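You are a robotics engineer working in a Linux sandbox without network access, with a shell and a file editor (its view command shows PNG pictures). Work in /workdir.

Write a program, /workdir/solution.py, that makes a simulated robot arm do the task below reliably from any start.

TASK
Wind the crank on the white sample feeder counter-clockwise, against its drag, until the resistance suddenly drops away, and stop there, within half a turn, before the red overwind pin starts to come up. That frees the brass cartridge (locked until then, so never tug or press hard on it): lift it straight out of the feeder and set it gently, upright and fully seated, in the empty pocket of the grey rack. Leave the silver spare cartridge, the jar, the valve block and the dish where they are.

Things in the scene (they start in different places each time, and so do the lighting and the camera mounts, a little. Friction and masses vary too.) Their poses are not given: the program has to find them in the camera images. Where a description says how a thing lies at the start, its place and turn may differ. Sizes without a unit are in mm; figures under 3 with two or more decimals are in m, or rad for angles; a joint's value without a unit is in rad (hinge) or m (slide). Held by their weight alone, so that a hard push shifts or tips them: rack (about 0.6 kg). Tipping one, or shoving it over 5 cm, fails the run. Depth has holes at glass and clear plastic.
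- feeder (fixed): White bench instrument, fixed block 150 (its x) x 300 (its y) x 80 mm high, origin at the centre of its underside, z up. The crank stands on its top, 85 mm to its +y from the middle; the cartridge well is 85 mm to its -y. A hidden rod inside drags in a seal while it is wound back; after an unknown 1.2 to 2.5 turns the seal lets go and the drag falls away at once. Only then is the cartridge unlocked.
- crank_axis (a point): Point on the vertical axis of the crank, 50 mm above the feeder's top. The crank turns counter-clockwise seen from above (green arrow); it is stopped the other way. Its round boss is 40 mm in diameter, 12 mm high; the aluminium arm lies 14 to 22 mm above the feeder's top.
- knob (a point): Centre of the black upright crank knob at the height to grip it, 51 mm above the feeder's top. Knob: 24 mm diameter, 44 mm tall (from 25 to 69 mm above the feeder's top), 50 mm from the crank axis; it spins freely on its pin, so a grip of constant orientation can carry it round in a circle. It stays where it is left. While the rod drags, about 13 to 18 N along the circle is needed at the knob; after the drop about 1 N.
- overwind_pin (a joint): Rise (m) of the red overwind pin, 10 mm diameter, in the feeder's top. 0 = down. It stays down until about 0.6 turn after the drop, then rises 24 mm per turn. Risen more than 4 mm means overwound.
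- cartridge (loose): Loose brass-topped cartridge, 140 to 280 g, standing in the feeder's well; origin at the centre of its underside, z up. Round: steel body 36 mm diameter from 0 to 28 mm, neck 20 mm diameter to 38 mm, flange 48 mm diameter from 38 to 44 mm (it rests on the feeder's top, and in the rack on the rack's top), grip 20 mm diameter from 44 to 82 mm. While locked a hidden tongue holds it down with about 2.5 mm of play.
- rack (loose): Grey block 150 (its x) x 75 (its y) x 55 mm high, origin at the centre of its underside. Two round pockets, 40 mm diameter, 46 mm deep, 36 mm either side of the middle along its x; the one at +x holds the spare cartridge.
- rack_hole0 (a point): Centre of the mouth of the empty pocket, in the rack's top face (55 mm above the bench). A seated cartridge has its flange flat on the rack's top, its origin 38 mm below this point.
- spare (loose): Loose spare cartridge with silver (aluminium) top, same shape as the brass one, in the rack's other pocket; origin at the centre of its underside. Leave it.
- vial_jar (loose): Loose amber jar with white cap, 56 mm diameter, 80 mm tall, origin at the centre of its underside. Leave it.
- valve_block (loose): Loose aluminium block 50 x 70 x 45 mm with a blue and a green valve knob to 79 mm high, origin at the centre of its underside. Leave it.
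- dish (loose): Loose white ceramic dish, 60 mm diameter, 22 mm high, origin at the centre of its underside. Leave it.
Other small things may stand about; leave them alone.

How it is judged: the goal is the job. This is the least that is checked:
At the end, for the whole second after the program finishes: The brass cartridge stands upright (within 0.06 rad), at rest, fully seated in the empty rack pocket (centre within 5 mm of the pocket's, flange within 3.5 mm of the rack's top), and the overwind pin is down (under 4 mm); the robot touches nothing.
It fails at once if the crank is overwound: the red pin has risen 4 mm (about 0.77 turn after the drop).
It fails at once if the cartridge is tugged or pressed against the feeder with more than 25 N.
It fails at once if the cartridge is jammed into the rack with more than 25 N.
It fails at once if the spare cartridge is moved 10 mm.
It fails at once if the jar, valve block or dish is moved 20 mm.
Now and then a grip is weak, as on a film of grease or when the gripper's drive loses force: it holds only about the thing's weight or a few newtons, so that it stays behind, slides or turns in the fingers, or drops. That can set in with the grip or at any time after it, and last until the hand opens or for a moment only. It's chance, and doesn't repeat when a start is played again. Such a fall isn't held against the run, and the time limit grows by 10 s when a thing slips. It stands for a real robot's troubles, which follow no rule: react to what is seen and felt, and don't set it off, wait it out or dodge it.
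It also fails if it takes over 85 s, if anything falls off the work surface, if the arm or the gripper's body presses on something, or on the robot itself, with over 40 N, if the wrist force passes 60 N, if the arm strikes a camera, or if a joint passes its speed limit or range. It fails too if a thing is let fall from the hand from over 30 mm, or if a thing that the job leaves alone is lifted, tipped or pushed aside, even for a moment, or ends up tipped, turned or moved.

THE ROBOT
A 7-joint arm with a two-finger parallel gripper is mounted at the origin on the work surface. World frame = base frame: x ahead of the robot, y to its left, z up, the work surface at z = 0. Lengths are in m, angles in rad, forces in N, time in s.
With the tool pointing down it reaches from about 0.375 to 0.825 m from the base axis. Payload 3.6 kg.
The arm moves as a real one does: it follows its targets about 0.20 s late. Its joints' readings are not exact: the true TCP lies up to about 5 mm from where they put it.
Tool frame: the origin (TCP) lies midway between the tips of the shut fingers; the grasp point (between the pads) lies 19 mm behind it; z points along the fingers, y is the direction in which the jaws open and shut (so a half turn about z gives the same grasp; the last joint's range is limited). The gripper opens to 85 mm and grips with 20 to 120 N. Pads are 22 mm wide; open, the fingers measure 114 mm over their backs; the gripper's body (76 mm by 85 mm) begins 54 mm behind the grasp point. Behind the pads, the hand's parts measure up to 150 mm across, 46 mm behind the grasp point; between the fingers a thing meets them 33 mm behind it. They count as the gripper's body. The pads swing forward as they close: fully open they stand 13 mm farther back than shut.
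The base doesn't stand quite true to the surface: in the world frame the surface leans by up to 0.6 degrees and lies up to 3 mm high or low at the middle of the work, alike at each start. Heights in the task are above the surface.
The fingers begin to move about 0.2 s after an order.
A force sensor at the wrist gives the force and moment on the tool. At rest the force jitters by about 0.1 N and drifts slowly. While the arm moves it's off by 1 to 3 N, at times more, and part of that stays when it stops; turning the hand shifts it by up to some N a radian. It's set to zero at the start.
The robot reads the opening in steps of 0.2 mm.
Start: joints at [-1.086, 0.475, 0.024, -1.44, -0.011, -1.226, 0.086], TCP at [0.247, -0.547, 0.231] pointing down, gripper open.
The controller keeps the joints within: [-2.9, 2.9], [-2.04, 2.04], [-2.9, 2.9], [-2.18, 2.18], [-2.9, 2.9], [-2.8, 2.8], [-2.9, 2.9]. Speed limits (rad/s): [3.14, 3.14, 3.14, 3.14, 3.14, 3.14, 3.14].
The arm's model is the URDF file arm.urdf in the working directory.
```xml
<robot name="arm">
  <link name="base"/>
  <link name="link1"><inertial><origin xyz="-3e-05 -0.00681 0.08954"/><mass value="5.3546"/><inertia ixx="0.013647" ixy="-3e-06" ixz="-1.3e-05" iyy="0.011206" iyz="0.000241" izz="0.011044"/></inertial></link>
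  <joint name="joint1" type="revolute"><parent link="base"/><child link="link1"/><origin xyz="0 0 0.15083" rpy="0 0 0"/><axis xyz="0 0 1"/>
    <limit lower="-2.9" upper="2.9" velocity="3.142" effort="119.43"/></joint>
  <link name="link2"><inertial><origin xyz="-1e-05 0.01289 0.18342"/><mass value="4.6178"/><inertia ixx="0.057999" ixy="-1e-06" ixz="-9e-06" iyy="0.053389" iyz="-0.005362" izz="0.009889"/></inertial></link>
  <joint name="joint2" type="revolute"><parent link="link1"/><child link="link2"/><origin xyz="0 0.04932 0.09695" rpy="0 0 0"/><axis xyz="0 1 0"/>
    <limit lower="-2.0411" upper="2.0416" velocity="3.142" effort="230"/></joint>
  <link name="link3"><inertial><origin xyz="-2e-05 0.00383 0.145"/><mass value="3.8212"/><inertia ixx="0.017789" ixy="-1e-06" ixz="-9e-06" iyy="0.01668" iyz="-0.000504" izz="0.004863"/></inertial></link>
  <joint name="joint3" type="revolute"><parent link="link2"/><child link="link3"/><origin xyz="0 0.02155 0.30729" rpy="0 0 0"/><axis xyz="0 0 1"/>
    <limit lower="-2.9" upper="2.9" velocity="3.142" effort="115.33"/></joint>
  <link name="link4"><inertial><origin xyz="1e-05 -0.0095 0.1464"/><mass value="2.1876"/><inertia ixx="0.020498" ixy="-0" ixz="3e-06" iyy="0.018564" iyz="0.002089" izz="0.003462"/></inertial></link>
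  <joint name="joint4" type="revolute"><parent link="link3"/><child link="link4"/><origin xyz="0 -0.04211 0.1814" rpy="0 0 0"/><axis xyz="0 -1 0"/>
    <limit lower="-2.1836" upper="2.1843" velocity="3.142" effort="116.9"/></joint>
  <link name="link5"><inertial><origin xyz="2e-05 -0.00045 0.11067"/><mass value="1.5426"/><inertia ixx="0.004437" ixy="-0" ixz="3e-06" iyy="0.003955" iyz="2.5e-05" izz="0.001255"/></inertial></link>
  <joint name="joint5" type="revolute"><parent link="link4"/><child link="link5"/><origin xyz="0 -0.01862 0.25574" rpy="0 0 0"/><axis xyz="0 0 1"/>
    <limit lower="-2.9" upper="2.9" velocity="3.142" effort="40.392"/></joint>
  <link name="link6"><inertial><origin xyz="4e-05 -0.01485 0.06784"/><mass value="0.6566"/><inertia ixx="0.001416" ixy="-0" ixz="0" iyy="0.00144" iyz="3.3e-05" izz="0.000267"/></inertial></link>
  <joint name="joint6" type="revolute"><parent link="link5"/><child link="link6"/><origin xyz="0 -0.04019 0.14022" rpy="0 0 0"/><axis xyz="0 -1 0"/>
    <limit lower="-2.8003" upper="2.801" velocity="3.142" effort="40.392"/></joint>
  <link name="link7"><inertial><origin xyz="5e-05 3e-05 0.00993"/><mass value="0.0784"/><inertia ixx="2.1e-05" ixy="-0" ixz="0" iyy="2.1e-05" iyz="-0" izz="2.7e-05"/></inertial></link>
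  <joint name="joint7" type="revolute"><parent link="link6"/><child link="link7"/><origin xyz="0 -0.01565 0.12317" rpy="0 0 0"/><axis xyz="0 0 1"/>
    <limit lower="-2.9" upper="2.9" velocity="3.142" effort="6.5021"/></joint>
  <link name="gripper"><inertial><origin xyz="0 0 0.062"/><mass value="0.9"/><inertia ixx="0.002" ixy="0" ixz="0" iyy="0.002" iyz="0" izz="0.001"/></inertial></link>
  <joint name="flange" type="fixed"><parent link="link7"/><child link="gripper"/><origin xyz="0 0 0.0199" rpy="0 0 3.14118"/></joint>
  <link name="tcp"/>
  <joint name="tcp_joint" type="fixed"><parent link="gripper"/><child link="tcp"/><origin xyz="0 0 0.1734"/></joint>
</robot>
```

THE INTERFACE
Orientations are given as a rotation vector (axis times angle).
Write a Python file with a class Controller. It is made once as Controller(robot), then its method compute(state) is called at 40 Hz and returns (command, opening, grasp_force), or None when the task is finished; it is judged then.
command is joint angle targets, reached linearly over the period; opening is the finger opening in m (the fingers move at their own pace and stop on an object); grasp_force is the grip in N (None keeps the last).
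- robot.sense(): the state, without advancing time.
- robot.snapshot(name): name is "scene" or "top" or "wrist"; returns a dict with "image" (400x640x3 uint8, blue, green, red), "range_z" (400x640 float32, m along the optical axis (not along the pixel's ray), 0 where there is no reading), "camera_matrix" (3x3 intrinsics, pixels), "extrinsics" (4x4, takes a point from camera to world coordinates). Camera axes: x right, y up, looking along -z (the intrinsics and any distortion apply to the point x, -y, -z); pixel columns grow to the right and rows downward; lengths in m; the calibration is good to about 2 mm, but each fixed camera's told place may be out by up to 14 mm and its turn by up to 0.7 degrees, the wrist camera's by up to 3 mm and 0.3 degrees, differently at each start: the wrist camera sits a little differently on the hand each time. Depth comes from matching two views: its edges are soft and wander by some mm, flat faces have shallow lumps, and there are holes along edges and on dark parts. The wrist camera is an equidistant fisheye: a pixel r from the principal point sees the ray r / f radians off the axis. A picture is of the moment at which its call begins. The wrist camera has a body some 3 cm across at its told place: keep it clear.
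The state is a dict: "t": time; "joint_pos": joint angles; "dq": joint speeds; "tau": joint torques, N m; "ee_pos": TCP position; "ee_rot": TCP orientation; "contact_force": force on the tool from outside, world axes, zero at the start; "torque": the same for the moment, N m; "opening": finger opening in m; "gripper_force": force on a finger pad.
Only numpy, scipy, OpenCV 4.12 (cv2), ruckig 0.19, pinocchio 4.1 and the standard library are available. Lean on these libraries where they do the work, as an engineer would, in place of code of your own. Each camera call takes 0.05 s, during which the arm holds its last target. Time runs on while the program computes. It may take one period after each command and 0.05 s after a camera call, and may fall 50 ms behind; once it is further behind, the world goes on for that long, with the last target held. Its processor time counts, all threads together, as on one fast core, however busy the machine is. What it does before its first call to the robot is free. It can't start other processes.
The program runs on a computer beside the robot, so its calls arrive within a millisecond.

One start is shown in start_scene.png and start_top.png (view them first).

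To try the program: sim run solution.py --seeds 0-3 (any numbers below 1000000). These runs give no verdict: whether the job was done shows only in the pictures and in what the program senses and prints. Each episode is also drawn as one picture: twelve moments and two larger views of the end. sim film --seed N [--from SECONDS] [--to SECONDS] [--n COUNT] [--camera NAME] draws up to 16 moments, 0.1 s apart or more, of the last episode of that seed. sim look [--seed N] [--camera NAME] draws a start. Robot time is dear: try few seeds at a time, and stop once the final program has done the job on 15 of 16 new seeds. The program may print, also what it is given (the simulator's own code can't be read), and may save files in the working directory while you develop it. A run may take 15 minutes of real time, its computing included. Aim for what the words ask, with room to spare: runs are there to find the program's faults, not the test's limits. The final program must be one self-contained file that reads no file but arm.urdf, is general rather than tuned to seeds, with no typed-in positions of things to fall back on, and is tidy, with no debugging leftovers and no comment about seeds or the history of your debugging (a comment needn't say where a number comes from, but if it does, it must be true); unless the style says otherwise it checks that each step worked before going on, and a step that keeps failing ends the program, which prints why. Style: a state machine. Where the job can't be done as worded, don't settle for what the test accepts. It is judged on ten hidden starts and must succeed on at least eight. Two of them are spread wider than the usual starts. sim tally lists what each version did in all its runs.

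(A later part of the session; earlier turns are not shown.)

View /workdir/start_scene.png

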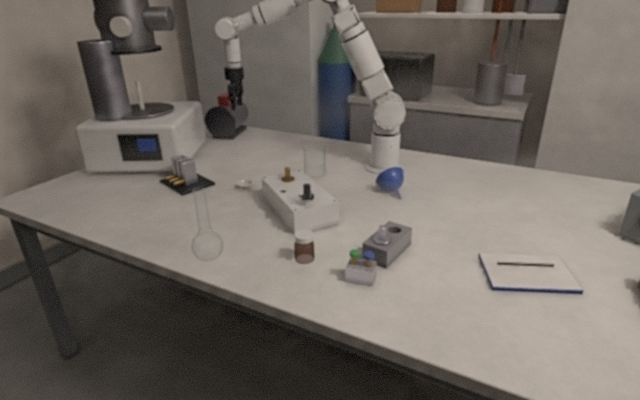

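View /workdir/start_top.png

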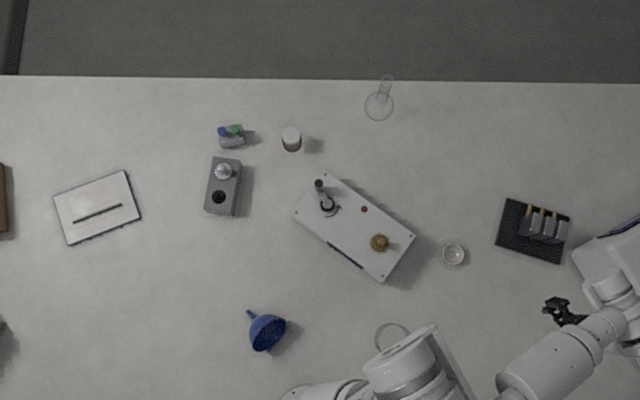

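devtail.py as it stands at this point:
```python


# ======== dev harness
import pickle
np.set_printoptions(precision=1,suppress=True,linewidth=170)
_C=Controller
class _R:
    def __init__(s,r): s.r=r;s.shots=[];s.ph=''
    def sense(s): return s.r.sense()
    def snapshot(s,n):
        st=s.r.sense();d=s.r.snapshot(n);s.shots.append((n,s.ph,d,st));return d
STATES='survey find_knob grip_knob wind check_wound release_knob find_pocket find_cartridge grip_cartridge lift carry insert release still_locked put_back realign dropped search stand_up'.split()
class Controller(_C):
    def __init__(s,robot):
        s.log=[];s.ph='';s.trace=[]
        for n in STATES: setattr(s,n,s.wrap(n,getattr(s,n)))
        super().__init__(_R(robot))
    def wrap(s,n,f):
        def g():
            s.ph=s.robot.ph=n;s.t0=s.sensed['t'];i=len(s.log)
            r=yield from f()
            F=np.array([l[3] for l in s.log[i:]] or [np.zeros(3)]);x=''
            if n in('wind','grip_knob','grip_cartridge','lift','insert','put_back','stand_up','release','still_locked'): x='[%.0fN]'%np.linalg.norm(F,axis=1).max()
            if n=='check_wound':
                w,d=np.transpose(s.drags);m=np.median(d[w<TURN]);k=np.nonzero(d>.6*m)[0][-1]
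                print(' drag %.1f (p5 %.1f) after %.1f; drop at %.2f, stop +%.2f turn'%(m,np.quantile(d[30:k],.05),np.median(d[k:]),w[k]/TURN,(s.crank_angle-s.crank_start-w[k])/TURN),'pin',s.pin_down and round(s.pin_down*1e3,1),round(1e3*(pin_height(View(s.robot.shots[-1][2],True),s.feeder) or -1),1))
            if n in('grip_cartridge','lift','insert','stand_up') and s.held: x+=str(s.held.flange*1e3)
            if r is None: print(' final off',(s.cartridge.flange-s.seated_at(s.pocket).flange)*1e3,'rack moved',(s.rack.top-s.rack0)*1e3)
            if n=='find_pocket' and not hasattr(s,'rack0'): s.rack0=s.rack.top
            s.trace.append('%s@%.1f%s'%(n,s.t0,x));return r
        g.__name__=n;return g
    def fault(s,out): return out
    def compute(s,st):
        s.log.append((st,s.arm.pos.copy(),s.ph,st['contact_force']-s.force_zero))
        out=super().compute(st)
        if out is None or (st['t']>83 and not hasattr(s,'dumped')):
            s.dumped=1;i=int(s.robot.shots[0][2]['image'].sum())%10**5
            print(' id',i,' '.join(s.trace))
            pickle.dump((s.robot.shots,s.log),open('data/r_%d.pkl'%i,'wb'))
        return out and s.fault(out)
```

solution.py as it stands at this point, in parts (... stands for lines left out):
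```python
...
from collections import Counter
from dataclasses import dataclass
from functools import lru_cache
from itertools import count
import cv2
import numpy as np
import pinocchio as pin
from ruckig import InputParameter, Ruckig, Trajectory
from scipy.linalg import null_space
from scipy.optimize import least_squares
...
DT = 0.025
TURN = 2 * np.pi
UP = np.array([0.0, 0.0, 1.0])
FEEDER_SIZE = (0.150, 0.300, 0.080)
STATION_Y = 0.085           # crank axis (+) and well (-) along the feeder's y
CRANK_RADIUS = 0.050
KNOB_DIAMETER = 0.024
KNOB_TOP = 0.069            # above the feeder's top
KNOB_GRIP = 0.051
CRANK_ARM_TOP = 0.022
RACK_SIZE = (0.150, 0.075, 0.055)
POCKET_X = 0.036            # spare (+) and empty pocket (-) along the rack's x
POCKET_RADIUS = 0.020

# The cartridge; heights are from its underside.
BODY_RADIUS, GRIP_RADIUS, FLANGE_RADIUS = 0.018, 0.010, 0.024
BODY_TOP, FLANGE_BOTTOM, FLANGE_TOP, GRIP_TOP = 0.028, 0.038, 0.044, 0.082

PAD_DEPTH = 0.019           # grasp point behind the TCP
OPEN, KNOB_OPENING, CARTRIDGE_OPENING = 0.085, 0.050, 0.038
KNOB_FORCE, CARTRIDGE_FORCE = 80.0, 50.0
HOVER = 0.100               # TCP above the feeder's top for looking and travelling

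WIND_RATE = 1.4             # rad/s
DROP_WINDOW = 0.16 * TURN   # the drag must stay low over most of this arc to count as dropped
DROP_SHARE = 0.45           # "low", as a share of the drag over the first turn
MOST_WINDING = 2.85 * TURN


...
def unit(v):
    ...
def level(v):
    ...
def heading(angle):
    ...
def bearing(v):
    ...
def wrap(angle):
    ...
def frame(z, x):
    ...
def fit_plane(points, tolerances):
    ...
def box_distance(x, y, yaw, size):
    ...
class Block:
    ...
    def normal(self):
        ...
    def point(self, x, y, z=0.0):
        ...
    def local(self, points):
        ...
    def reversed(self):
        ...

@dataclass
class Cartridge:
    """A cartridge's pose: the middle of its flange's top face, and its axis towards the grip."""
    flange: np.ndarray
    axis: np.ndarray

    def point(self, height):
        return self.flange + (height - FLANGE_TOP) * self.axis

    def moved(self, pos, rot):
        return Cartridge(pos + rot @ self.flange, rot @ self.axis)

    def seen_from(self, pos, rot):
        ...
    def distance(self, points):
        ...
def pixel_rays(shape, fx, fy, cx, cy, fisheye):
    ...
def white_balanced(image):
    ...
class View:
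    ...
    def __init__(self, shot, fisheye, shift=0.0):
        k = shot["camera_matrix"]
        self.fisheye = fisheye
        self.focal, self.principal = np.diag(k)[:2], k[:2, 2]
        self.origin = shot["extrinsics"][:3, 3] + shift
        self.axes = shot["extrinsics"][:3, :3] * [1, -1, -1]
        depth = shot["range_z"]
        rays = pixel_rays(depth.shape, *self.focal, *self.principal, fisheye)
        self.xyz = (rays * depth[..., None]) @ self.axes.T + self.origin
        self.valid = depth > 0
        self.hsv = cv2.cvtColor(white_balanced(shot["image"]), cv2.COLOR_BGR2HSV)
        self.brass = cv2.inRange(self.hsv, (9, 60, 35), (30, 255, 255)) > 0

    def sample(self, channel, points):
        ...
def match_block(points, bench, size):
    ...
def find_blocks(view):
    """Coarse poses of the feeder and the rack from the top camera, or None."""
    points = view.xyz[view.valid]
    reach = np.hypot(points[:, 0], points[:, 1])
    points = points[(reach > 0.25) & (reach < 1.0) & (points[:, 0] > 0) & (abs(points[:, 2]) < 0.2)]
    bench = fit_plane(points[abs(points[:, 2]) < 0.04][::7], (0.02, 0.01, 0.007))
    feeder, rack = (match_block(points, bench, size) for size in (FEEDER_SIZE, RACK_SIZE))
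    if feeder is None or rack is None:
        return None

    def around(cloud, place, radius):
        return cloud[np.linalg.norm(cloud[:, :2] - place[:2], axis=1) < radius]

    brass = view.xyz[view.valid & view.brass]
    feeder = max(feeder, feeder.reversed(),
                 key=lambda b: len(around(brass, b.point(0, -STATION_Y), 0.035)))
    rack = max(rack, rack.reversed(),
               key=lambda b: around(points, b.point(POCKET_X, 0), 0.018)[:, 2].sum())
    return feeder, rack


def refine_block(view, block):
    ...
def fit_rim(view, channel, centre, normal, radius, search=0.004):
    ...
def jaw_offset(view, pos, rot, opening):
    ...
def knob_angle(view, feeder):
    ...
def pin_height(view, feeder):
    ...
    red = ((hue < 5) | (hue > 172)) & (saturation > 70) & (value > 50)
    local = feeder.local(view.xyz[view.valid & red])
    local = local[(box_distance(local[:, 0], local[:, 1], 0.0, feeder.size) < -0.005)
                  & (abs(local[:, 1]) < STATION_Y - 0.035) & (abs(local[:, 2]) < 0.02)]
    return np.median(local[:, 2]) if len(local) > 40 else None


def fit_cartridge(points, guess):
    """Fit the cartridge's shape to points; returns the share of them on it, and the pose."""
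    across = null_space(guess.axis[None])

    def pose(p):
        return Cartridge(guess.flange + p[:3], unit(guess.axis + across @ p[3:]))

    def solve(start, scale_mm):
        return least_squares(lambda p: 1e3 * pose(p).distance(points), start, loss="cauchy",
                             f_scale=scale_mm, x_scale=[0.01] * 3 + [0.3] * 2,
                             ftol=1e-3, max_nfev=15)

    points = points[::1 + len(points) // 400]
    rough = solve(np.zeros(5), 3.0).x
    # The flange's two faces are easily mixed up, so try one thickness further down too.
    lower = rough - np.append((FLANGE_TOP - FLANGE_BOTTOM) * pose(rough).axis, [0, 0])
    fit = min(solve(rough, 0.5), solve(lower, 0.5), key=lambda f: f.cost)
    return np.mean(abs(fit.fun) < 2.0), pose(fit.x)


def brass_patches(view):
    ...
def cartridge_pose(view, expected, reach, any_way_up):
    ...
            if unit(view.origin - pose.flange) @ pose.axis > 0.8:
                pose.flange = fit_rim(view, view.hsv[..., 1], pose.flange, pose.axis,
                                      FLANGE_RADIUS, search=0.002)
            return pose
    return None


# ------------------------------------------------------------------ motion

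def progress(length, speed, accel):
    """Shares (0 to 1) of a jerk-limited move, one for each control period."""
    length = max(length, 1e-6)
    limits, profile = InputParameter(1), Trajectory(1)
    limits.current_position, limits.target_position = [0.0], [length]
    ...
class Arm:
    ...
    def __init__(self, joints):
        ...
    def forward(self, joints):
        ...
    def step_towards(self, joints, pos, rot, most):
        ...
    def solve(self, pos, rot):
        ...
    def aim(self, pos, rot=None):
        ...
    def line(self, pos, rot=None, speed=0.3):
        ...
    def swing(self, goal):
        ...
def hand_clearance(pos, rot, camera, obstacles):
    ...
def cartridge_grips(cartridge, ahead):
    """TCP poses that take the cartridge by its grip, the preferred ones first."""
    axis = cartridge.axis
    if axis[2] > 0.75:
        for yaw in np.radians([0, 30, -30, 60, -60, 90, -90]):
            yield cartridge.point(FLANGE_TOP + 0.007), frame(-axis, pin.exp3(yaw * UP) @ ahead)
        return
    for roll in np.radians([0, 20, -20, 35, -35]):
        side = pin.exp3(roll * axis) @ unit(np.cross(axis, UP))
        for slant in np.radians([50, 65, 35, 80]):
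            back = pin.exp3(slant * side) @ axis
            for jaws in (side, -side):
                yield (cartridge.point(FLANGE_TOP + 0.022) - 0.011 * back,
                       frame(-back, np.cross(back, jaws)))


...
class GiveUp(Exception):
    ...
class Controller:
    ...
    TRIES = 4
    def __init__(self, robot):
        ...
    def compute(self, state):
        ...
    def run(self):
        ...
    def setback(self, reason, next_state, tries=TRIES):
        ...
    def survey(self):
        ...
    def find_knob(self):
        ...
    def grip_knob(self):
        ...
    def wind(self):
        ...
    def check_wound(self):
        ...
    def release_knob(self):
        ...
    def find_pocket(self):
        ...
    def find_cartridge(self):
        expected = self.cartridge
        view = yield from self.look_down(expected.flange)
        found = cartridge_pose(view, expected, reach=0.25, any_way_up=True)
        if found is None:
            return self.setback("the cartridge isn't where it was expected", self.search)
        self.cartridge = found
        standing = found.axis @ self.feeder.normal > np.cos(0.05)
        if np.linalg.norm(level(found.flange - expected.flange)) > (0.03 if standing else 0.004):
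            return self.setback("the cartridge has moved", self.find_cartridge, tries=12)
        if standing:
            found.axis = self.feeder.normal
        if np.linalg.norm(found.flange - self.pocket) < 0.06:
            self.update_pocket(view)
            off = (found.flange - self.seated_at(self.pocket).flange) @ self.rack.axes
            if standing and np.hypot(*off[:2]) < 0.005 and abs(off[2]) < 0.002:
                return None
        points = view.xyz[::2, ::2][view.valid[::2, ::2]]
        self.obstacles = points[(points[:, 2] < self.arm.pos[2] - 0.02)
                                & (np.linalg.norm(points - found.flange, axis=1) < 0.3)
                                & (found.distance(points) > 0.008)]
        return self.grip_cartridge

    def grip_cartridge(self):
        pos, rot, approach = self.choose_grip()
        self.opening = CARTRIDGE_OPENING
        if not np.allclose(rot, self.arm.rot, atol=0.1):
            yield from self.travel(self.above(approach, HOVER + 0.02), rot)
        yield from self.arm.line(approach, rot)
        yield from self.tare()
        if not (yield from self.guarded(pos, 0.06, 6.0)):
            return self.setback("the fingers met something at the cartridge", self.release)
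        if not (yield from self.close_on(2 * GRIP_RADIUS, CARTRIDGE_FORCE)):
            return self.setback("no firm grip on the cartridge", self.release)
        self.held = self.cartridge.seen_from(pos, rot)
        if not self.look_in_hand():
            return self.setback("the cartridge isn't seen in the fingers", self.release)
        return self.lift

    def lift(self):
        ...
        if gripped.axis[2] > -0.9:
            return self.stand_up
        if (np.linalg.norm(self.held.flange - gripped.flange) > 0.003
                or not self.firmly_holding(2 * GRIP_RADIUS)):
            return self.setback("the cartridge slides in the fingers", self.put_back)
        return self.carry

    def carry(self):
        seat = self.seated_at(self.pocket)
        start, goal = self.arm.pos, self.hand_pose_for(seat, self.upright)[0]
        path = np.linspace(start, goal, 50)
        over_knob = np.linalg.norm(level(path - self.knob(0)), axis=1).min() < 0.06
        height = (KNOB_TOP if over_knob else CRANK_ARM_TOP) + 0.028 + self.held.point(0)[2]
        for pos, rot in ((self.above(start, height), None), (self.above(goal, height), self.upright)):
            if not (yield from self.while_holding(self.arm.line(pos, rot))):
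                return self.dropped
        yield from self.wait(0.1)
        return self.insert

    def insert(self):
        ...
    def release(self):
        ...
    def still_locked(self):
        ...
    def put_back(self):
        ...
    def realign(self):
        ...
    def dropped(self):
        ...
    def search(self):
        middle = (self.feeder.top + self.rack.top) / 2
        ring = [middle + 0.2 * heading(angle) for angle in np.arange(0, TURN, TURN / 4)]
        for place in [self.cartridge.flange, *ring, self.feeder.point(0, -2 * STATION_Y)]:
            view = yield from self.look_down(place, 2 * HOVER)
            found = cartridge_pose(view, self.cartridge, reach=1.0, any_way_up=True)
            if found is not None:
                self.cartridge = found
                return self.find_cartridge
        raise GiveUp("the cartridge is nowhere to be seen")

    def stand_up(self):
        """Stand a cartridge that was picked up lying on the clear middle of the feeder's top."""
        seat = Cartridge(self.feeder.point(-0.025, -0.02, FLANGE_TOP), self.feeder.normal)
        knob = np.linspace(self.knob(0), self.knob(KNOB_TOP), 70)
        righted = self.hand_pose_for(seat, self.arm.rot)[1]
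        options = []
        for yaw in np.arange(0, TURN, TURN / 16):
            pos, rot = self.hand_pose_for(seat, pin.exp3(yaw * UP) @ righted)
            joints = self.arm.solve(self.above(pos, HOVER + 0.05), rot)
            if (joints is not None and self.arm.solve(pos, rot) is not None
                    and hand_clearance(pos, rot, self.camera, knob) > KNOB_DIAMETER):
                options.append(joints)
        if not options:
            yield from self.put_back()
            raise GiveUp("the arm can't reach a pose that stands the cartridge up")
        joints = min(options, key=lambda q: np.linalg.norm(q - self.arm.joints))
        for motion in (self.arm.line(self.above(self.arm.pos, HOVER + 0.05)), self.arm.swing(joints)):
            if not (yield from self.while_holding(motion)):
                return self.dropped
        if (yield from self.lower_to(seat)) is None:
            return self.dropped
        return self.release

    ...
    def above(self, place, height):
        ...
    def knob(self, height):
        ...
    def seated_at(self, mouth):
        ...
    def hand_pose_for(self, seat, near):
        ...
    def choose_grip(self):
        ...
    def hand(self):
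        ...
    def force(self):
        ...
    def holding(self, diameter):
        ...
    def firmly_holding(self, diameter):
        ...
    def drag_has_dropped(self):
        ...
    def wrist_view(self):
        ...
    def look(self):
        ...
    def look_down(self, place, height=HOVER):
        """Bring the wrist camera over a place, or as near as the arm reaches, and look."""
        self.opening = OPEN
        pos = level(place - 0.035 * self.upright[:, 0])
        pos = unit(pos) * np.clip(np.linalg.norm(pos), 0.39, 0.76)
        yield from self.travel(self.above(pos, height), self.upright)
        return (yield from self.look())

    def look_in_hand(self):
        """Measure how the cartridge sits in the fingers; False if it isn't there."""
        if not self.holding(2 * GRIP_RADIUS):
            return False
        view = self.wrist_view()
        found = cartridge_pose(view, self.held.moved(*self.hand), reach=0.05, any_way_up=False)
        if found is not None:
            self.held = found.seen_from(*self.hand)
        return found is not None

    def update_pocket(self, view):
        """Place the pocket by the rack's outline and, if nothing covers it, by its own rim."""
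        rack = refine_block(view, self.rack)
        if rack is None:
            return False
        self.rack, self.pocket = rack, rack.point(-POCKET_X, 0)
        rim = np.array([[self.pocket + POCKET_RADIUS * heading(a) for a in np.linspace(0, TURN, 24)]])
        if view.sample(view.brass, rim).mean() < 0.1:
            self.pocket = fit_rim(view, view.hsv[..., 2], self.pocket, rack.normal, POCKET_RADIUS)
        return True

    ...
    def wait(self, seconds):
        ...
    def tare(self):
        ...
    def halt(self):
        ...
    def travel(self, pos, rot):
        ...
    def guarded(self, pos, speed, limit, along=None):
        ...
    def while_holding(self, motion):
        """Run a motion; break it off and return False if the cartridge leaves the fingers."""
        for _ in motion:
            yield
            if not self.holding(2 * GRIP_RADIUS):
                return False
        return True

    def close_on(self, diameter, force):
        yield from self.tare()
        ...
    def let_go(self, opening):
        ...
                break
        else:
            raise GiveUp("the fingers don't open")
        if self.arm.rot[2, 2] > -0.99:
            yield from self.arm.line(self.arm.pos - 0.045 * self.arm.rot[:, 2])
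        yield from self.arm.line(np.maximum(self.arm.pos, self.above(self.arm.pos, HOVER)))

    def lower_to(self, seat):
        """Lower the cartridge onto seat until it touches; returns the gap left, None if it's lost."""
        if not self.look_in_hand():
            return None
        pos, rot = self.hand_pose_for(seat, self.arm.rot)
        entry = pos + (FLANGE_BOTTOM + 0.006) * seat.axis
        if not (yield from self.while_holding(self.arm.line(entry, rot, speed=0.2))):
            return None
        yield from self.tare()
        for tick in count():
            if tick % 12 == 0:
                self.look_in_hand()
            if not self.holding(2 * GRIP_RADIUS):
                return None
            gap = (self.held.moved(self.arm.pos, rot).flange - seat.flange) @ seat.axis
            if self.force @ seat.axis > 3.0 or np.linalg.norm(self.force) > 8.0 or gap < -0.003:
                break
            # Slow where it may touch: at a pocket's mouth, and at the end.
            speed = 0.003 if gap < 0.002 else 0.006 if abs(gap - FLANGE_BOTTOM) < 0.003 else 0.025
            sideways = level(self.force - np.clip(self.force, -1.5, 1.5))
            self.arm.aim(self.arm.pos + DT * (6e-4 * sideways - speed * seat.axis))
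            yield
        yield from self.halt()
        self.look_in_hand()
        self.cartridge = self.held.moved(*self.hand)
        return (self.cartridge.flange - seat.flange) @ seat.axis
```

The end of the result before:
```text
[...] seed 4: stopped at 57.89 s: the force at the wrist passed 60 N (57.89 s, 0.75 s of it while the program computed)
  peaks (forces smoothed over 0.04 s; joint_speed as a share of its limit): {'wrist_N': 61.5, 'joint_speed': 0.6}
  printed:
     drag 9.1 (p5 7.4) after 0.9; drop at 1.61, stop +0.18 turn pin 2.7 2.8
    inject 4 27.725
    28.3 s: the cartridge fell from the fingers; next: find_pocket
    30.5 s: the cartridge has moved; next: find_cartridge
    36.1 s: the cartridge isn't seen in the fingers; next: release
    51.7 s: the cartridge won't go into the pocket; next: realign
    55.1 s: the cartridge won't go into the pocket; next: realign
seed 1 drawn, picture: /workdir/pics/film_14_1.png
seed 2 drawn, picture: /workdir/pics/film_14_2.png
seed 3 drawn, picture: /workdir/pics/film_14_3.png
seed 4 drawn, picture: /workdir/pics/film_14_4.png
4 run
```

```bash
cd /workdir; ls -la data; sim film --seed 4 --from 27.5 --to 57.9 --n 16 --camera wrist; sim film --seed 1 --from 29 --to 70 --n 16 --camera wrist
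```

View /workdir/pics/film_14_2.png

View /workdir/pics/film_14_4.png

```text
total 282100
drwxr-xr-x 2 agent agent     4096 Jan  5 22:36 .
drwxr-xr-x 4 agent agent     4096 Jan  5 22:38 ..
-rw-r--r-- 1 agent agent 16448446 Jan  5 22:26 p1_5301.pkl
-rw-r--r-- 1 agent agent 16449608 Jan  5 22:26 p1_6889.pkl
-rw-r--r-- 1 agent agent 16448446 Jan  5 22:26 p1_8660.pkl
-rw-r--r-- 1 agent agent 26243413 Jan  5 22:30 p2_8660.pkl
-rw-r--r-- 1 agent agent 42307117 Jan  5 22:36 r_43714.pkl
-rw-r--r-- 1 agent agent 22380845 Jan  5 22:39 r_45301.pkl
-rw-r--r-- 1 agent agent 67108864 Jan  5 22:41 r_76889.pkl
-rw-r--r-- 1 agent agent 67108864 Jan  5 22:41 r_87062.pkl
-rw-r--r-- 1 agent agent  7170346 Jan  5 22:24 start_00048660.pkl
-rw-r--r-- 1 agent agent  7170346 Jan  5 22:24 start_97276889.pkl
picture: /workdir/pics/part_0_4.png
picture: /workdir/pics/part_1_1.png
```

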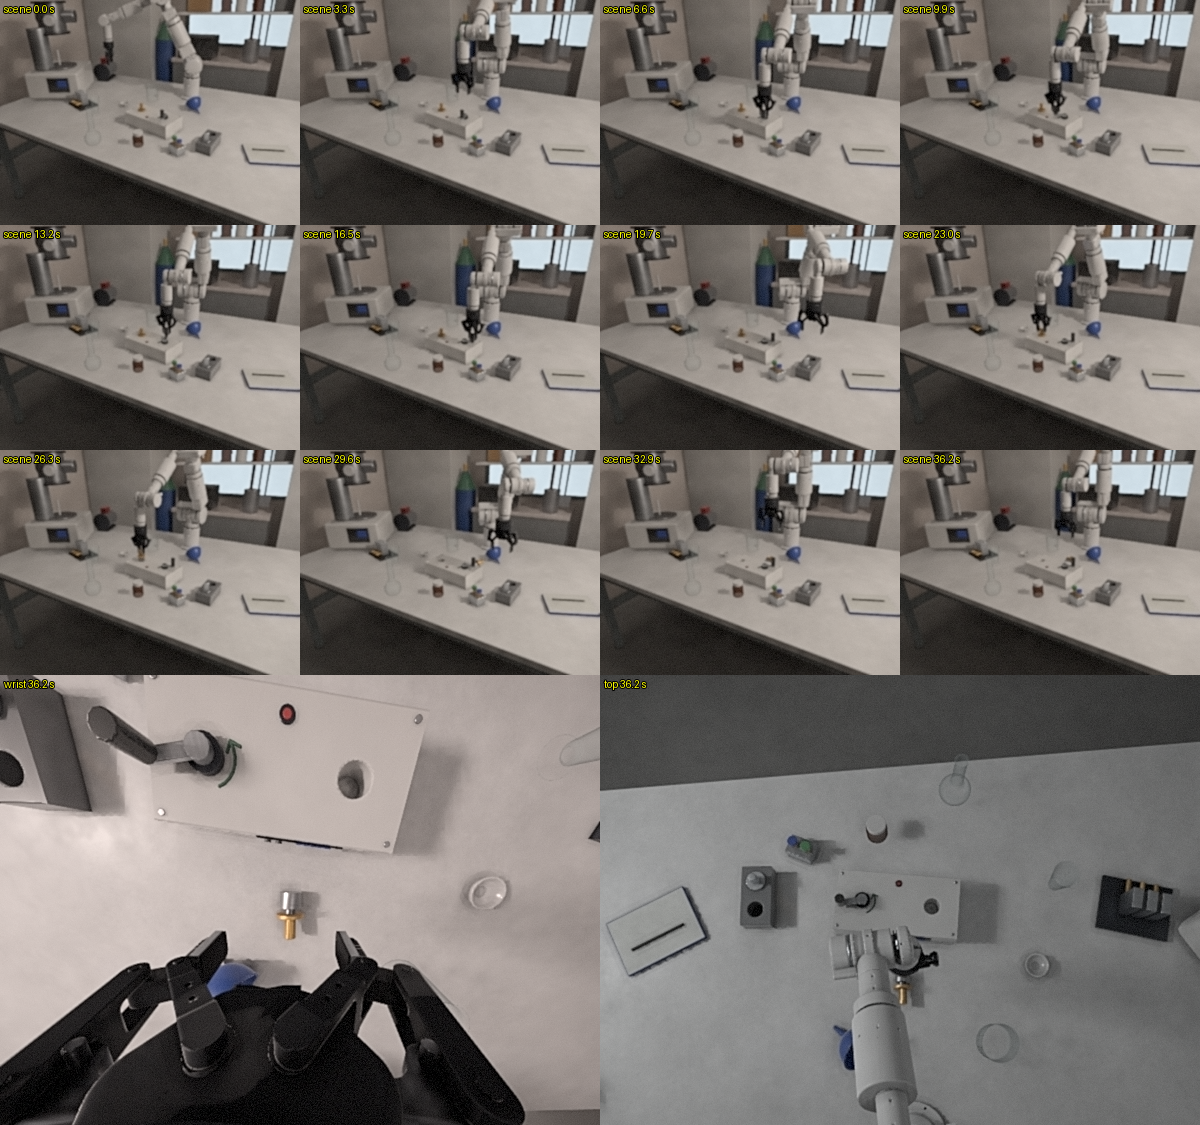

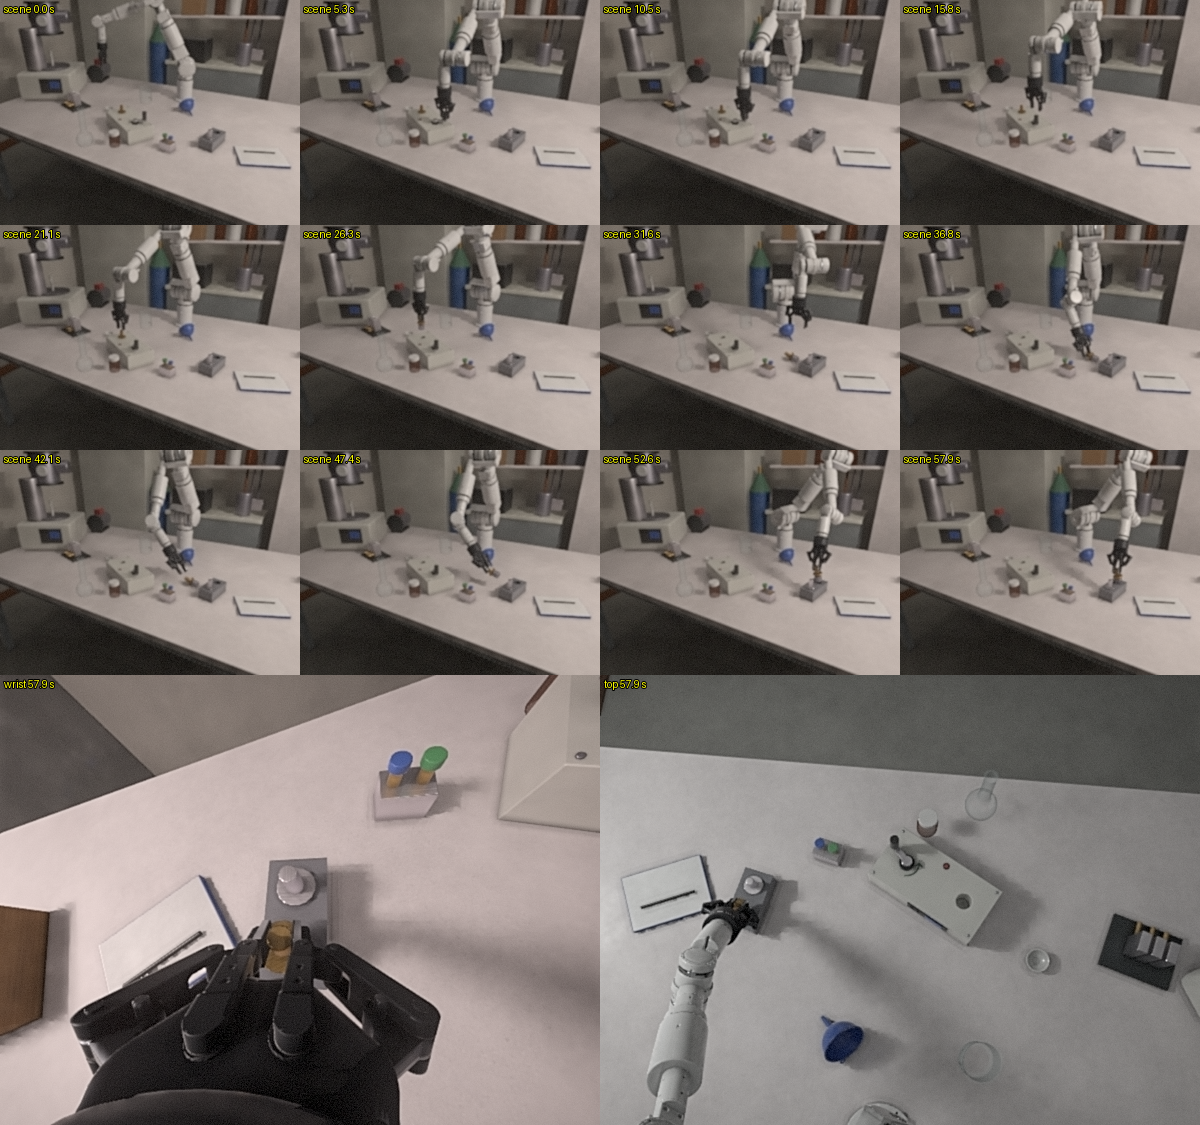

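View /workdir/pics/part_0_4.png

View /workdir/pics/part_1_1.png

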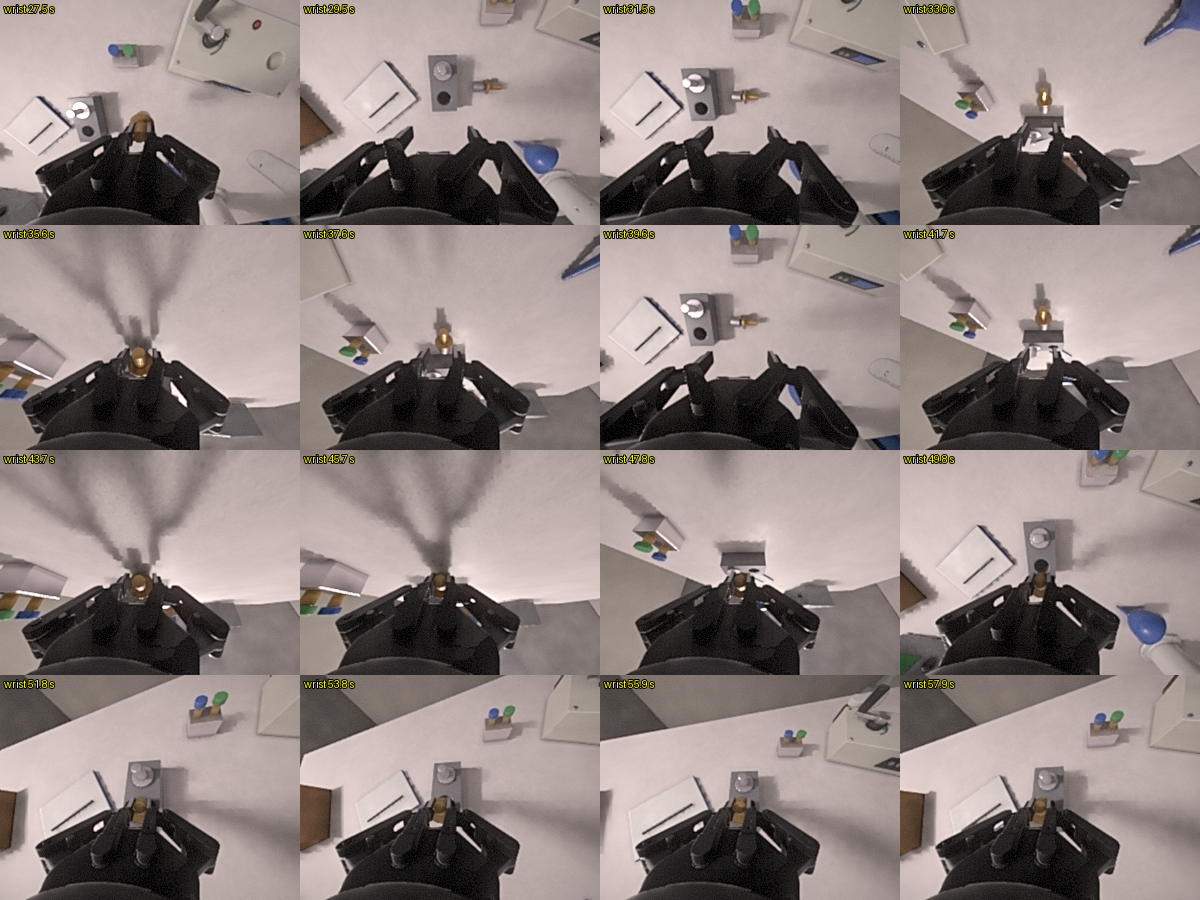

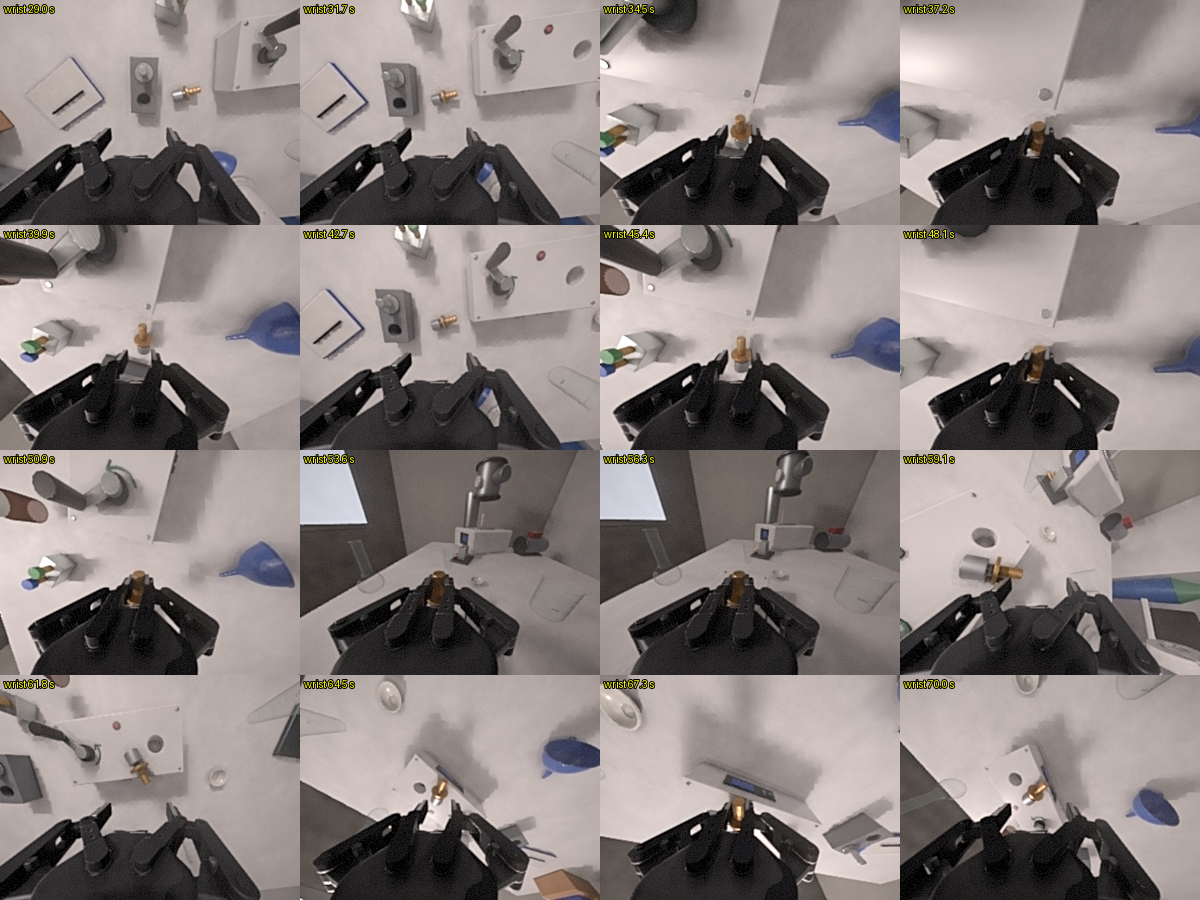

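```bash
cd /workdir; cat > ed.py <<'E'
class Ed:
    def __init__(s,f='solution.py'): s.f=f;s.s=open(f).read()
    def rep(s,a,b):
        assert s.s.count(a)==1,(a,s.s.count(a));s.s=s.s.replace(a,b)
    def between(s,a,b,new):
        assert s.s.count(a)==1,(a,s.s.count(a));i=s.s.index(a);j=s.s.index(b,i) if b else len(s.s);s.s=s.s[:i]+new+s.s[j:]
    def save(s): open(s.f,'w').write(s.s)
E
python3 - <<'E'
from ed import Ed
e=Ed()
e.between("def fit_cartridge(","# ------------------------------------------------------------------ motion",'''def fit_cartridge(points, guess, jaws=None):
    """Fit the cartridge's shape to points; returns the share of them on it, and the pose.

    If it's held between jaws (their direction), it can only slide and turn in their plane.
    """
    across = null_space([guess.axis] if jaws is None else [guess.axis, jaws])

    def pose(p):
        shift, tilt = np.split(p[1:], 2)
        axis = unit(guess.axis + across @ tilt / FLANGE_BOTTOM)
        return Cartridge(guess.flange + p[0] * axis + across @ shift, axis)

    def solve(start, scale_mm):
        return least_squares(lambda p: 1e3 * pose(p).distance(points), start, loss="cauchy",
                             f_scale=scale_mm, x_scale=0.01, ftol=1e-3, max_nfev=15)

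    points = points[::1 + len(points) // 400]
    rough = solve(np.zeros(1 + 2 * across.shape[1]), 3.0).x
    # The flange's two faces are easily mixed up, so try one thickness further down too.
    lower = np.append(rough[0] - (FLANGE_TOP - FLANGE_BOTTOM), rough[1:])
    fit = min(solve(rough, 0.5), solve(lower, 0.5), key=lambda f: f.cost)
    return np.mean(abs(fit.fun) < 2.0), pose(fit.x)


def centred_on_flange(view, pose):
    """Where the flange faces the camera, its rim places the cartridge better than depth does."""
    if unit(view.origin - pose.flange) @ pose.axis < 0.8:
        return pose
    flange = fit_rim(view, view.hsv[..., 1], pose.flange, pose.axis, FLANGE_RADIUS, search=0.002)
    return Cartridge(flange, pose.axis)


def brass_patches(view):
    """Point sets of the brass-coloured patches that are about the cartridge's size."""
    total, labels = cv2.connectedComponents(cv2.dilate(np.uint8(view.brass), np.ones((7, 7))))
    cloud, labels = view.xyz[view.brass], labels[view.brass]
    for label in range(1, total):
        points = cloud[labels == label]
        if len(points) < 120:
            continue
        spread = np.linalg.norm(points - np.median(points, axis=0), axis=1)
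        if 0.018 < np.quantile(spread, 0.9) < 0.055:
            yield points[spread < 0.06]


def loose_cartridge(view, expected):
    """The brass cartridge's pose, any way up, seeking from the expected place outwards; or None."""
    patches = [(np.median(points, axis=0), points) for points in brass_patches(view)]
    for middle, points in sorted(patches, key=lambda patch: np.linalg.norm(patch[0] - expected)):
        if np.linalg.norm(middle - expected) > 0.4:
            break
        share, pose = fit_cartridge(points, Cartridge(middle, UP))
        if share < 0.85 or pose.axis[2] < 0.9:
            fits = [fit_cartridge(points, Cartridge(middle - 0.012 * UP, heading(angle)))
                    for angle in np.arange(0, TURN, TURN / 6)]
            share, pose = max(fits + [(share, pose)], key=lambda fit: fit[0])
        if share > 0.7:
            return centred_on_flange(view, pose)
    return None


def gripped_cartridge(view, expected, jaws):
    """The pose of the cartridge between the jaws; None if it can't be made out."""
    points = view.xyz[view.brass]
    points = points[np.linalg.norm(points - expected.flange, axis=1) < 0.055]
    if len(points) < 300:
        return None
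    share, pose = fit_cartridge(points, expected, jaws)
    return pose if share > 0.7 else None


''')
e.rep('''        self.brass = cv2.inRange(self.hsv, (9, 60, 35), (30, 255, 255)) > 0
''','''        brass = cv2.erode(cv2.inRange(self.hsv, (9, 60, 30), (30, 255, 255)), np.ones((3, 3)))
        self.brass = self.valid & (brass > 0)
''')
e.rep("view.xyz[view.valid & view.brass]","view.xyz[view.brass]")
e.rep("cartridge_pose(view, expected, reach=0.25, any_way_up=True)","loose_cartridge(view, expected.flange)")
e.rep("cartridge_pose(view, self.cartridge, reach=1.0, any_way_up=True)","loose_cartridge(view, place)")
e.rep('''    def point(self, height):
''','''    @property
    def lying(self):
        return self.axis[2] < 0.75

    def point(self, height):
''')
e.rep("    if axis[2] > 0.75:\n","    if not cartridge.lying:\n")
e.rep("frame(-back, np.cross(back, jaws)))","frame(-back, np.cross(jaws, back)))")
e.between("    def look_in_hand(","    def update_pocket(",'''    def look_in_hand(self):
        """Measure how the cartridge sits in the fingers; if unclear, the last pose stands."""
        view = self.wrist_view()
        pos, rot = self.hand
        found = gripped_cartridge(view, self.held.moved(pos, rot), rot[:, 1])
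        if found is not None:
            flange_in_view = found.axis @ rot[:, 2] < -0.95
            found = centred_on_flange(view, found) if flange_in_view else found
            self.held = found.seen_from(pos, rot)

''')
e.between("        if not (yield from self.close_on(2 * GRIP_RADIUS","    def carry(",'''        force = LYING_FORCE if self.cartridge.lying else CARTRIDGE_FORCE
        if not (yield from self.close_on(2 * GRIP_RADIUS, force)):
            return self.setback("no firm grip on the cartridge", self.release)
        planned = self.cartridge.seen_from(pos, rot)
        self.held = planned
        self.look_in_hand()
        return self.lift

    def lift(self):
        """Lift it clear, creeping through the lock's play, and see that the grip has held."""
        gripped = self.held
        out = UP if self.cartridge.lying else self.cartridge.axis
        clear = self.arm.pos + (FLANGE_BOTTOM + 0.008) * out
        if np.linalg.norm(self.cartridge.flange - self.feeder.point(0, -STATION_Y)) < 0.012:
            if not (yield from self.guarded(self.arm.pos + 0.008 * out, 0.005, 8.0, along=-out)):
                return self.still_locked
        if not self.firmly_holding(2 * GRIP_RADIUS):
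            return self.setback("the grip on the cartridge has weakened", self.put_back)
        if not (yield from self.guarded(clear, 0.05, 8.0, along=-out)):
            return self.setback("the cartridge is caught", self.put_back)
        yield from self.wait(0.15)
        if not self.holding(2 * GRIP_RADIUS):
            return self.setback("the cartridge slipped out on lifting", self.release)
        self.look_in_hand()
        if self.cartridge.lying:
            return self.stand_up
        if (np.linalg.norm(self.held.flange - gripped.flange) > 0.003
                or not self.firmly_holding(2 * GRIP_RADIUS)):
            return self.setback("the cartridge slides in the fingers", self.put_back)
        return self.carry

''')
e.rep('''        planned = self.cartridge.seen_from(pos, rot)
        self.held = planned
''','''        self.held = self.cartridge.seen_from(pos, rot)
''')
e.rep("KNOB_FORCE, CARTRIDGE_FORCE = 80.0, 50.0\n","KNOB_FORCE, CARTRIDGE_FORCE = 80.0, 50.0\nLYING_FORCE = 110.0         # a lying cartridge's weight tries to turn it in the fingers\n")
e.rep('''            if not self.holding(2 * GRIP_RADIUS):
                return False
        return True
''','''            if not self.holding(2 * GRIP_RADIUS):
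                return False
            if np.linalg.norm(self.force) > 22.0:
                yield from self.halt()
                raise GiveUp("the hand ran into something")
        return True
''')
e.between("    def lower_to(",None,'''    def lower_to(self, seat, mouth=FLANGE_BOTTOM):
        """Lower the cartridge onto seat until it touches; returns the gap left, None if it's lost.

        mouth is the gap at which it could first touch something.
        """
        self.look_in_hand()
        pos, rot = self.hand_pose_for(seat, self.arm.rot)
        if (self.arm.pos - pos) @ seat.axis > mouth:
            entry = pos + (mouth + 0.006) * seat.axis
            if not (yield from self.while_holding(self.arm.line(entry, rot, speed=0.2))):
                return None
            yield from self.tare()
        for tick in count():
            if not self.holding(2 * GRIP_RADIUS):
                return None
            if tick % 12 == 0:
                self.look_in_hand()
            gap = (self.held.moved(self.arm.pos, self.arm.rot).flange - seat.flange) @ seat.axis
            if self.force @ seat.axis > 3.0 or np.linalg.norm(level(self.force)) > 8.0 or gap < -0.004:
                break
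            speed = 0.003 if gap < 0.002 else 0.006 if abs(gap - mouth) < 0.003 else 0.025
            sideways = level(self.force - np.clip(self.force, -1.5, 1.5))
            self.arm.aim(self.arm.pos + DT * (6e-4 * sideways - speed * seat.axis))
            yield
        yield from self.halt()
        self.look_in_hand()
        self.cartridge = self.held.moved(*self.hand)
        return (self.cartridge.flange - seat.flange) @ seat.axis
''')
e.rep("(yield from self.lower_to(seat)) is None","(yield from self.lower_to(seat, mouth=0.004)) is None")
e.save()
e=Ed('devtail.py')
e.rep("pickle.dump((s.robot.shots,s.log),open('data/r_%d.pkl'%i,'wb'))","""pickle.dump(s.log,open('data/log_%d.pkl'%i,'wb'))
            if s.setbacks:
                for j in range(0,len(s.robot.shots),25): pickle.dump(s.robot.shots[j:j+25],open('data/shots_%d_%d.pkl'%(i,j//25),'wb'))""")
e.rep("x+=str(s.held.flange*1e3)","x+=str(s.held.flange*1e3)+'%.0fdeg'%np.degrees(np.arctan2(s.held.axis[0],-s.held.axis[2]))")
e.save()
E
cat > t5.py <<'E'
from solution import *
import pickle
np.set_printoptions(precision=3,suppress=True,linewidth=170)
S,L=pickle.load(open('data/r_45301.pkl','rb'))
n,ph,sh,st=S[-1];v=View(sh,True);c=loose_cartridge(v,st['ee_pos']);print(c)
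a=Arm(L[0][0]['joint_pos'])
for pos,rot in list(cartridge_grips(c,heading(0)))[:16]:
    ap=pos-.045*rot[:,2];print(rot[:,0],[a.solve(p,rot) is not None for p in (pos,ap,np.r_[ap[:2],.195])])
for x in (.33,.38,.43,.5,.6,.7):
  row=[]
  for ang in np.arange(0,360,45):
    c=Cartridge(np.array([x,.1,.024]),unit(heading(np.radians(ang))+.158*UP))
    row.append(next((i for i,(pos,rot) in enumerate(cartridge_grips(c,heading(0))) if all(a.solve(p,rot) is not None for p in (pos,np.r_[(pos-.045*rot[:,2])[:2],.195]))),None))
  print(x,row)
E
OMP_NUM_THREADS=1 python3 t5.py; rm data/r_76889.pkl data/r_87062.pkl
cat solution.py devtail.py > dev.py; sim run dev.py --seeds 5-12
```

```text
Cartridge(flange=array([ 0.341, -0.008,  0.019]), axis=array([-0.981,  0.052,  0.188]))
[ 0.872 -0.046  0.487] [False, False, False]
[-0.872  0.046 -0.487] [False, False, False]
[ 0.968 -0.051  0.244] [False, False, False]
[-0.968  0.051 -0.244] [False, False, False]
[ 0.717 -0.038  0.696] [False, False, False]
[-0.717  0.038 -0.696] [False, False, False]
[ 0.999 -0.053 -0.015] [False, False, False]
[-0.999  0.053  0.015] [False, False, False]
[0.877 0.174 0.449] [False, False, False]
[-0.877 -0.174 -0.449] [False, False, False]
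[0.971 0.094 0.219] [False, False, False]
[-0.971 -0.094 -0.219] [False, False, False]
[0.722 0.243 0.648] [False, False, False]
[-0.722 -0.243 -0.648] [False, False, False]
[ 1.     0.007 -0.025] [False, False, False]
[-1.    -0.007  0.025] [False, False, False]
0.33 [1, 1, 4, 26, None, 38, 16, 0]
0.38 [1, 1, 0, 10, None, 22, 16, 0]
0.43 [1, 1, 0, 6, 14, 18, 0, 0]
0.5 [1, 1, 0, 0, 6, 2, 0, 0]
0.6 [1, 0, 0, 0, 0, 0, 0, 0]
0.7 [3, 2, 0, 0, 0, 0, 0, 0]
seed 5: ran (36.13 s, 0.23 s of it while the program computed)
  peaks (forces smoothed over 0.04 s; joint_speed as a share of its limit): {'wrist_N': 25.29, 'joint_speed': 0.3}
  printed:
     drag 8.8 (p5 7.2) after -0.4; drop at 1.64, stop +0.17 turn pin 2.6 2.9
     final off [-2.1 -0.1 -0.3] rack moved [-0.3 -0.1 -0. ]
    Done: the cartridge is seated in the rack.
     id 71079 survey@0.0 find_knob@0.3 grip_knob@2.7[5N] wind@5.7[24N] check_wound@14.1 find_pocket@16.0 find_cartridge@17.7 grip_cartridge@19.7[5N][1.1 0.  7.1]1deg lift@22.5[4N][0.3 0.  7.1]0deg carry@25.3 insert@27.8[5N][1.4 0.3 6.9]1deg release@32.6[5N] find_cartridge@33.8
seed 6: ran (37.98 s, 0.26 s of it while the program computed)
  peaks (forces smoothed over 0.04 s; joint_speed as a share of its limit): {'wrist_N': 30.27, 'joint_speed': 0.31}
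  printed:
     drag 9.0 (p5 7.3) after -1.1; drop at 1.91, stop +0.17 turn pin 2.5 2.3
     final off [ 0.5 -1.  -0.1] rack moved [-0.2  0.2  0.1]
    Done: the cartridge is seated in the rack.
     id 84073 survey@0.0 find_knob@0.3 grip_knob@2.9[7N] wind@5.7[27N] check_wound@15.4 find_pocket@17.2 find_cartridge@18.9 grip_cartridge@20.9[6N][0.2 0.3 7.3]-0deg lift@23.8[6N][-0.4 -0.5  7.4]-0deg carry@26.5 insert@29.2[5N][0.6 0.  7.3]0deg release@34.4[6N] find_cartridge@35.6
seed 7: ran (38.71 s, 0.26 s of it while the program computed)
  peaks (forces smoothed over 0.04 s; joint_speed as a share of its limit): {'wrist_N': 21.91, 'joint_speed': 0.31}
  printed:
     drag 9.0 (p5 7.5) after -1.2; drop at 2.21, stop +0.18 turn pin 2.6 3.2
     final off [-0.  -0.9 -0.3] rack moved [-0.2 -0.2  0.1]
    Done: the cartridge is seated in the rack.
     id 98124 survey@0.0 find_knob@0.3 grip_knob@3.0[9N] wind@5.9[23N] check_wound@17.0 find_pocket@18.8 find_cartridge@20.2 grip_cartridge@21.9[8N][0.8 0.3 6.5]1deg lift@24.7[8N][0.2 0.  6.6]0deg carry@27.5 insert@30.1[4N][1.2 0.  6.7]1deg release@35.1[6N] find_cartridge@36.3
seed 8: ran (41.77 s, 0.39 s of it while the program computed)
  peaks (forces smoothed over 0.04 s; joint_speed as a share of its limit): {'wrist_N': 26.37, 'joint_speed': 0.31}
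  printed:
     drag 9.0 (p5 7.2) after 0.2; drop at 1.63, stop +0.17 turn pin 2.6 2.7
    22.9 s: no firm grip on the cartridge; next: release
     final off [-0.3 -1.  -0. ] rack moved [ 0.2 -0.2  0.1]
    Done: the cartridge is seated in the rack.
     id 49898 survey@0.0 find_knob@0.3 grip_knob@2.9[9N] wind@5.8[25N] check_wound@14.2 find_pocket@16.0 find_cartridge@17.9 grip_cartridge@20.0[6N] release@22.9[2N] find_cartridge@23.9 grip_cartridge@25.0[6N][ 0.9 -0.2  7. ]0deg lift@27.8[5N][ 0.1 -0.2  7. ]1deg carry@30.6 insert@33.3[6N][0.8 0.  7. ]1deg release@38.0[6N] find_cartridge@39.2
seed 9: ran (38.58 s, 0.28 s of it while the program computed)
  peaks (forces smoothed over 0.04 s; joint_speed as a share of its limit): {'wrist_N': 23.33, 'joint_speed': 0.31}
  printed:
     drag 8.9 (p5 7.5) after 1.2; drop at 2.24, stop +0.18 turn pin 2.7 2.9
     final off [-1.2 -0.9  0.1] rack moved [-0.   0.2  0. ]
    Done: the cartridge is seated in the rack.
     id 5268 survey@0.0 find_knob@0.3 grip_knob@2.9[6N] wind@5.9[24N] check_wound@17.0 find_pocket@18.8 find_cartridge@20.3 grip_cartridge@22.1[8N][0.4 0.  6.9]0deg lift@24.9[7N][0.1 0.  7. ]-0deg carry@27.7 insert@30.1[5N][0.7 0.3 7. ]-0deg release@35.0[5N] find_cartridge@36.2
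seed 10: ran (36.03 s, 0.25 s of it while the program computed)
  peaks (forces smoothed over 0.04 s; joint_speed as a share of its limit): {'wrist_N': 25.23, 'joint_speed': 0.31}
  printed:
     drag 9.0 (p5 7.2) after -1.8; drop at 1.30, stop +0.17 turn pin 2.6 3.1
     final off [-0.5 -1.2 -0. ] rack moved [-0.1  0.1  0.1]
    Done: the cartridge is seated in the rack.
     id 6629 survey@0.0 find_knob@0.3 grip_knob@2.5[11N] wind@5.5[26N] check_wound@12.4 find_pocket@14.3 find_cartridge@16.3 grip_cartridge@18.6[6N][0.6 0.  7.2]0deg lift@21.4[7N][-0.1 -0.7  7.4]0deg carry@24.2 insert@27.5[4N][0.9 0.  7.4]0deg release@32.5[6N] find_cartridge@33.7
seed 11: ran (39.63 s, 0.31 s of it while the program computed)
  peaks (forces smoothed over 0.04 s; joint_speed as a share of its limit): {'wrist_N': 23.84, 'joint_speed': 0.31}
  printed:
     drag 9.0 (p5 7.6) after -0.2; drop at 2.26, stop +0.17 turn pin 2.5 2.9
     final off [-1.1 -1.1 -0.3] rack moved [ 0.2 -0.1  0.2]
    Done: the cartridge is seated in the rack.
     id 15168 survey@0.0 find_knob@0.4 grip_knob@3.0[9N] wind@6.0[24N] check_wound@17.2 find_pocket@19.1 find_cartridge@20.6 grip_cartridge@22.6[10N][0.8 0.3 6.8]0deg lift@25.4[10N][-0.1  0.5  7. ]0deg carry@28.2 insert@31.0[5N][0.8 0.3 7.1]0deg release@36.0[6N] find_cartridge@37.3
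seed 12: ran (35.53 s, 0.31 s of it while the program computed)
  peaks (forces smoothed over 0.04 s; joint_speed as a share of its limit): {'wrist_N': 26.26, 'joint_speed': 0.32}
  printed:
     drag 9.0 (p5 7.0) after -0.7; drop at 1.43, stop +0.18 turn pin 2.5 2.6
     final off [-2.1  0.  -0. ] rack moved [-0.2  0.2  0.1]
    Done: the cartridge is seated in the rack.
     id 36 survey@0.0 find_knob@0.3 grip_knob@2.9[9N] wind@5.8[26N] check_wound@13.2 find_pocket@15.1 find_cartridge@16.6 grip_cartridge@18.4[8N][1.2 0.3 6.8]0deg lift@21.3[9N][0.5 0.5 6.7]1deg carry@24.1 insert@26.9[4N][1.7 0.3 6.9]0deg release@31.9[6N] find_cartridge@33.1
seed 5 drawn, picture: /workdir/pics/film_22_5.png
seed 6 drawn, picture: /workdir/pics/film_22_6.png
seed 7 drawn, picture: /workdir/pics/film_22_7.png
seed 8 drawn, picture: /workdir/pics/film_22_8.png
seed 9 drawn, picture: /workdir/pics/film_22_9.png
seed 10 drawn, picture: /workdir/pics/film_22_10.png
seed 11 drawn, picture: /workdir/pics/film_22_11.png
seed 12 drawn, picture: /workdir/pics/film_22_12.png
8 run
```

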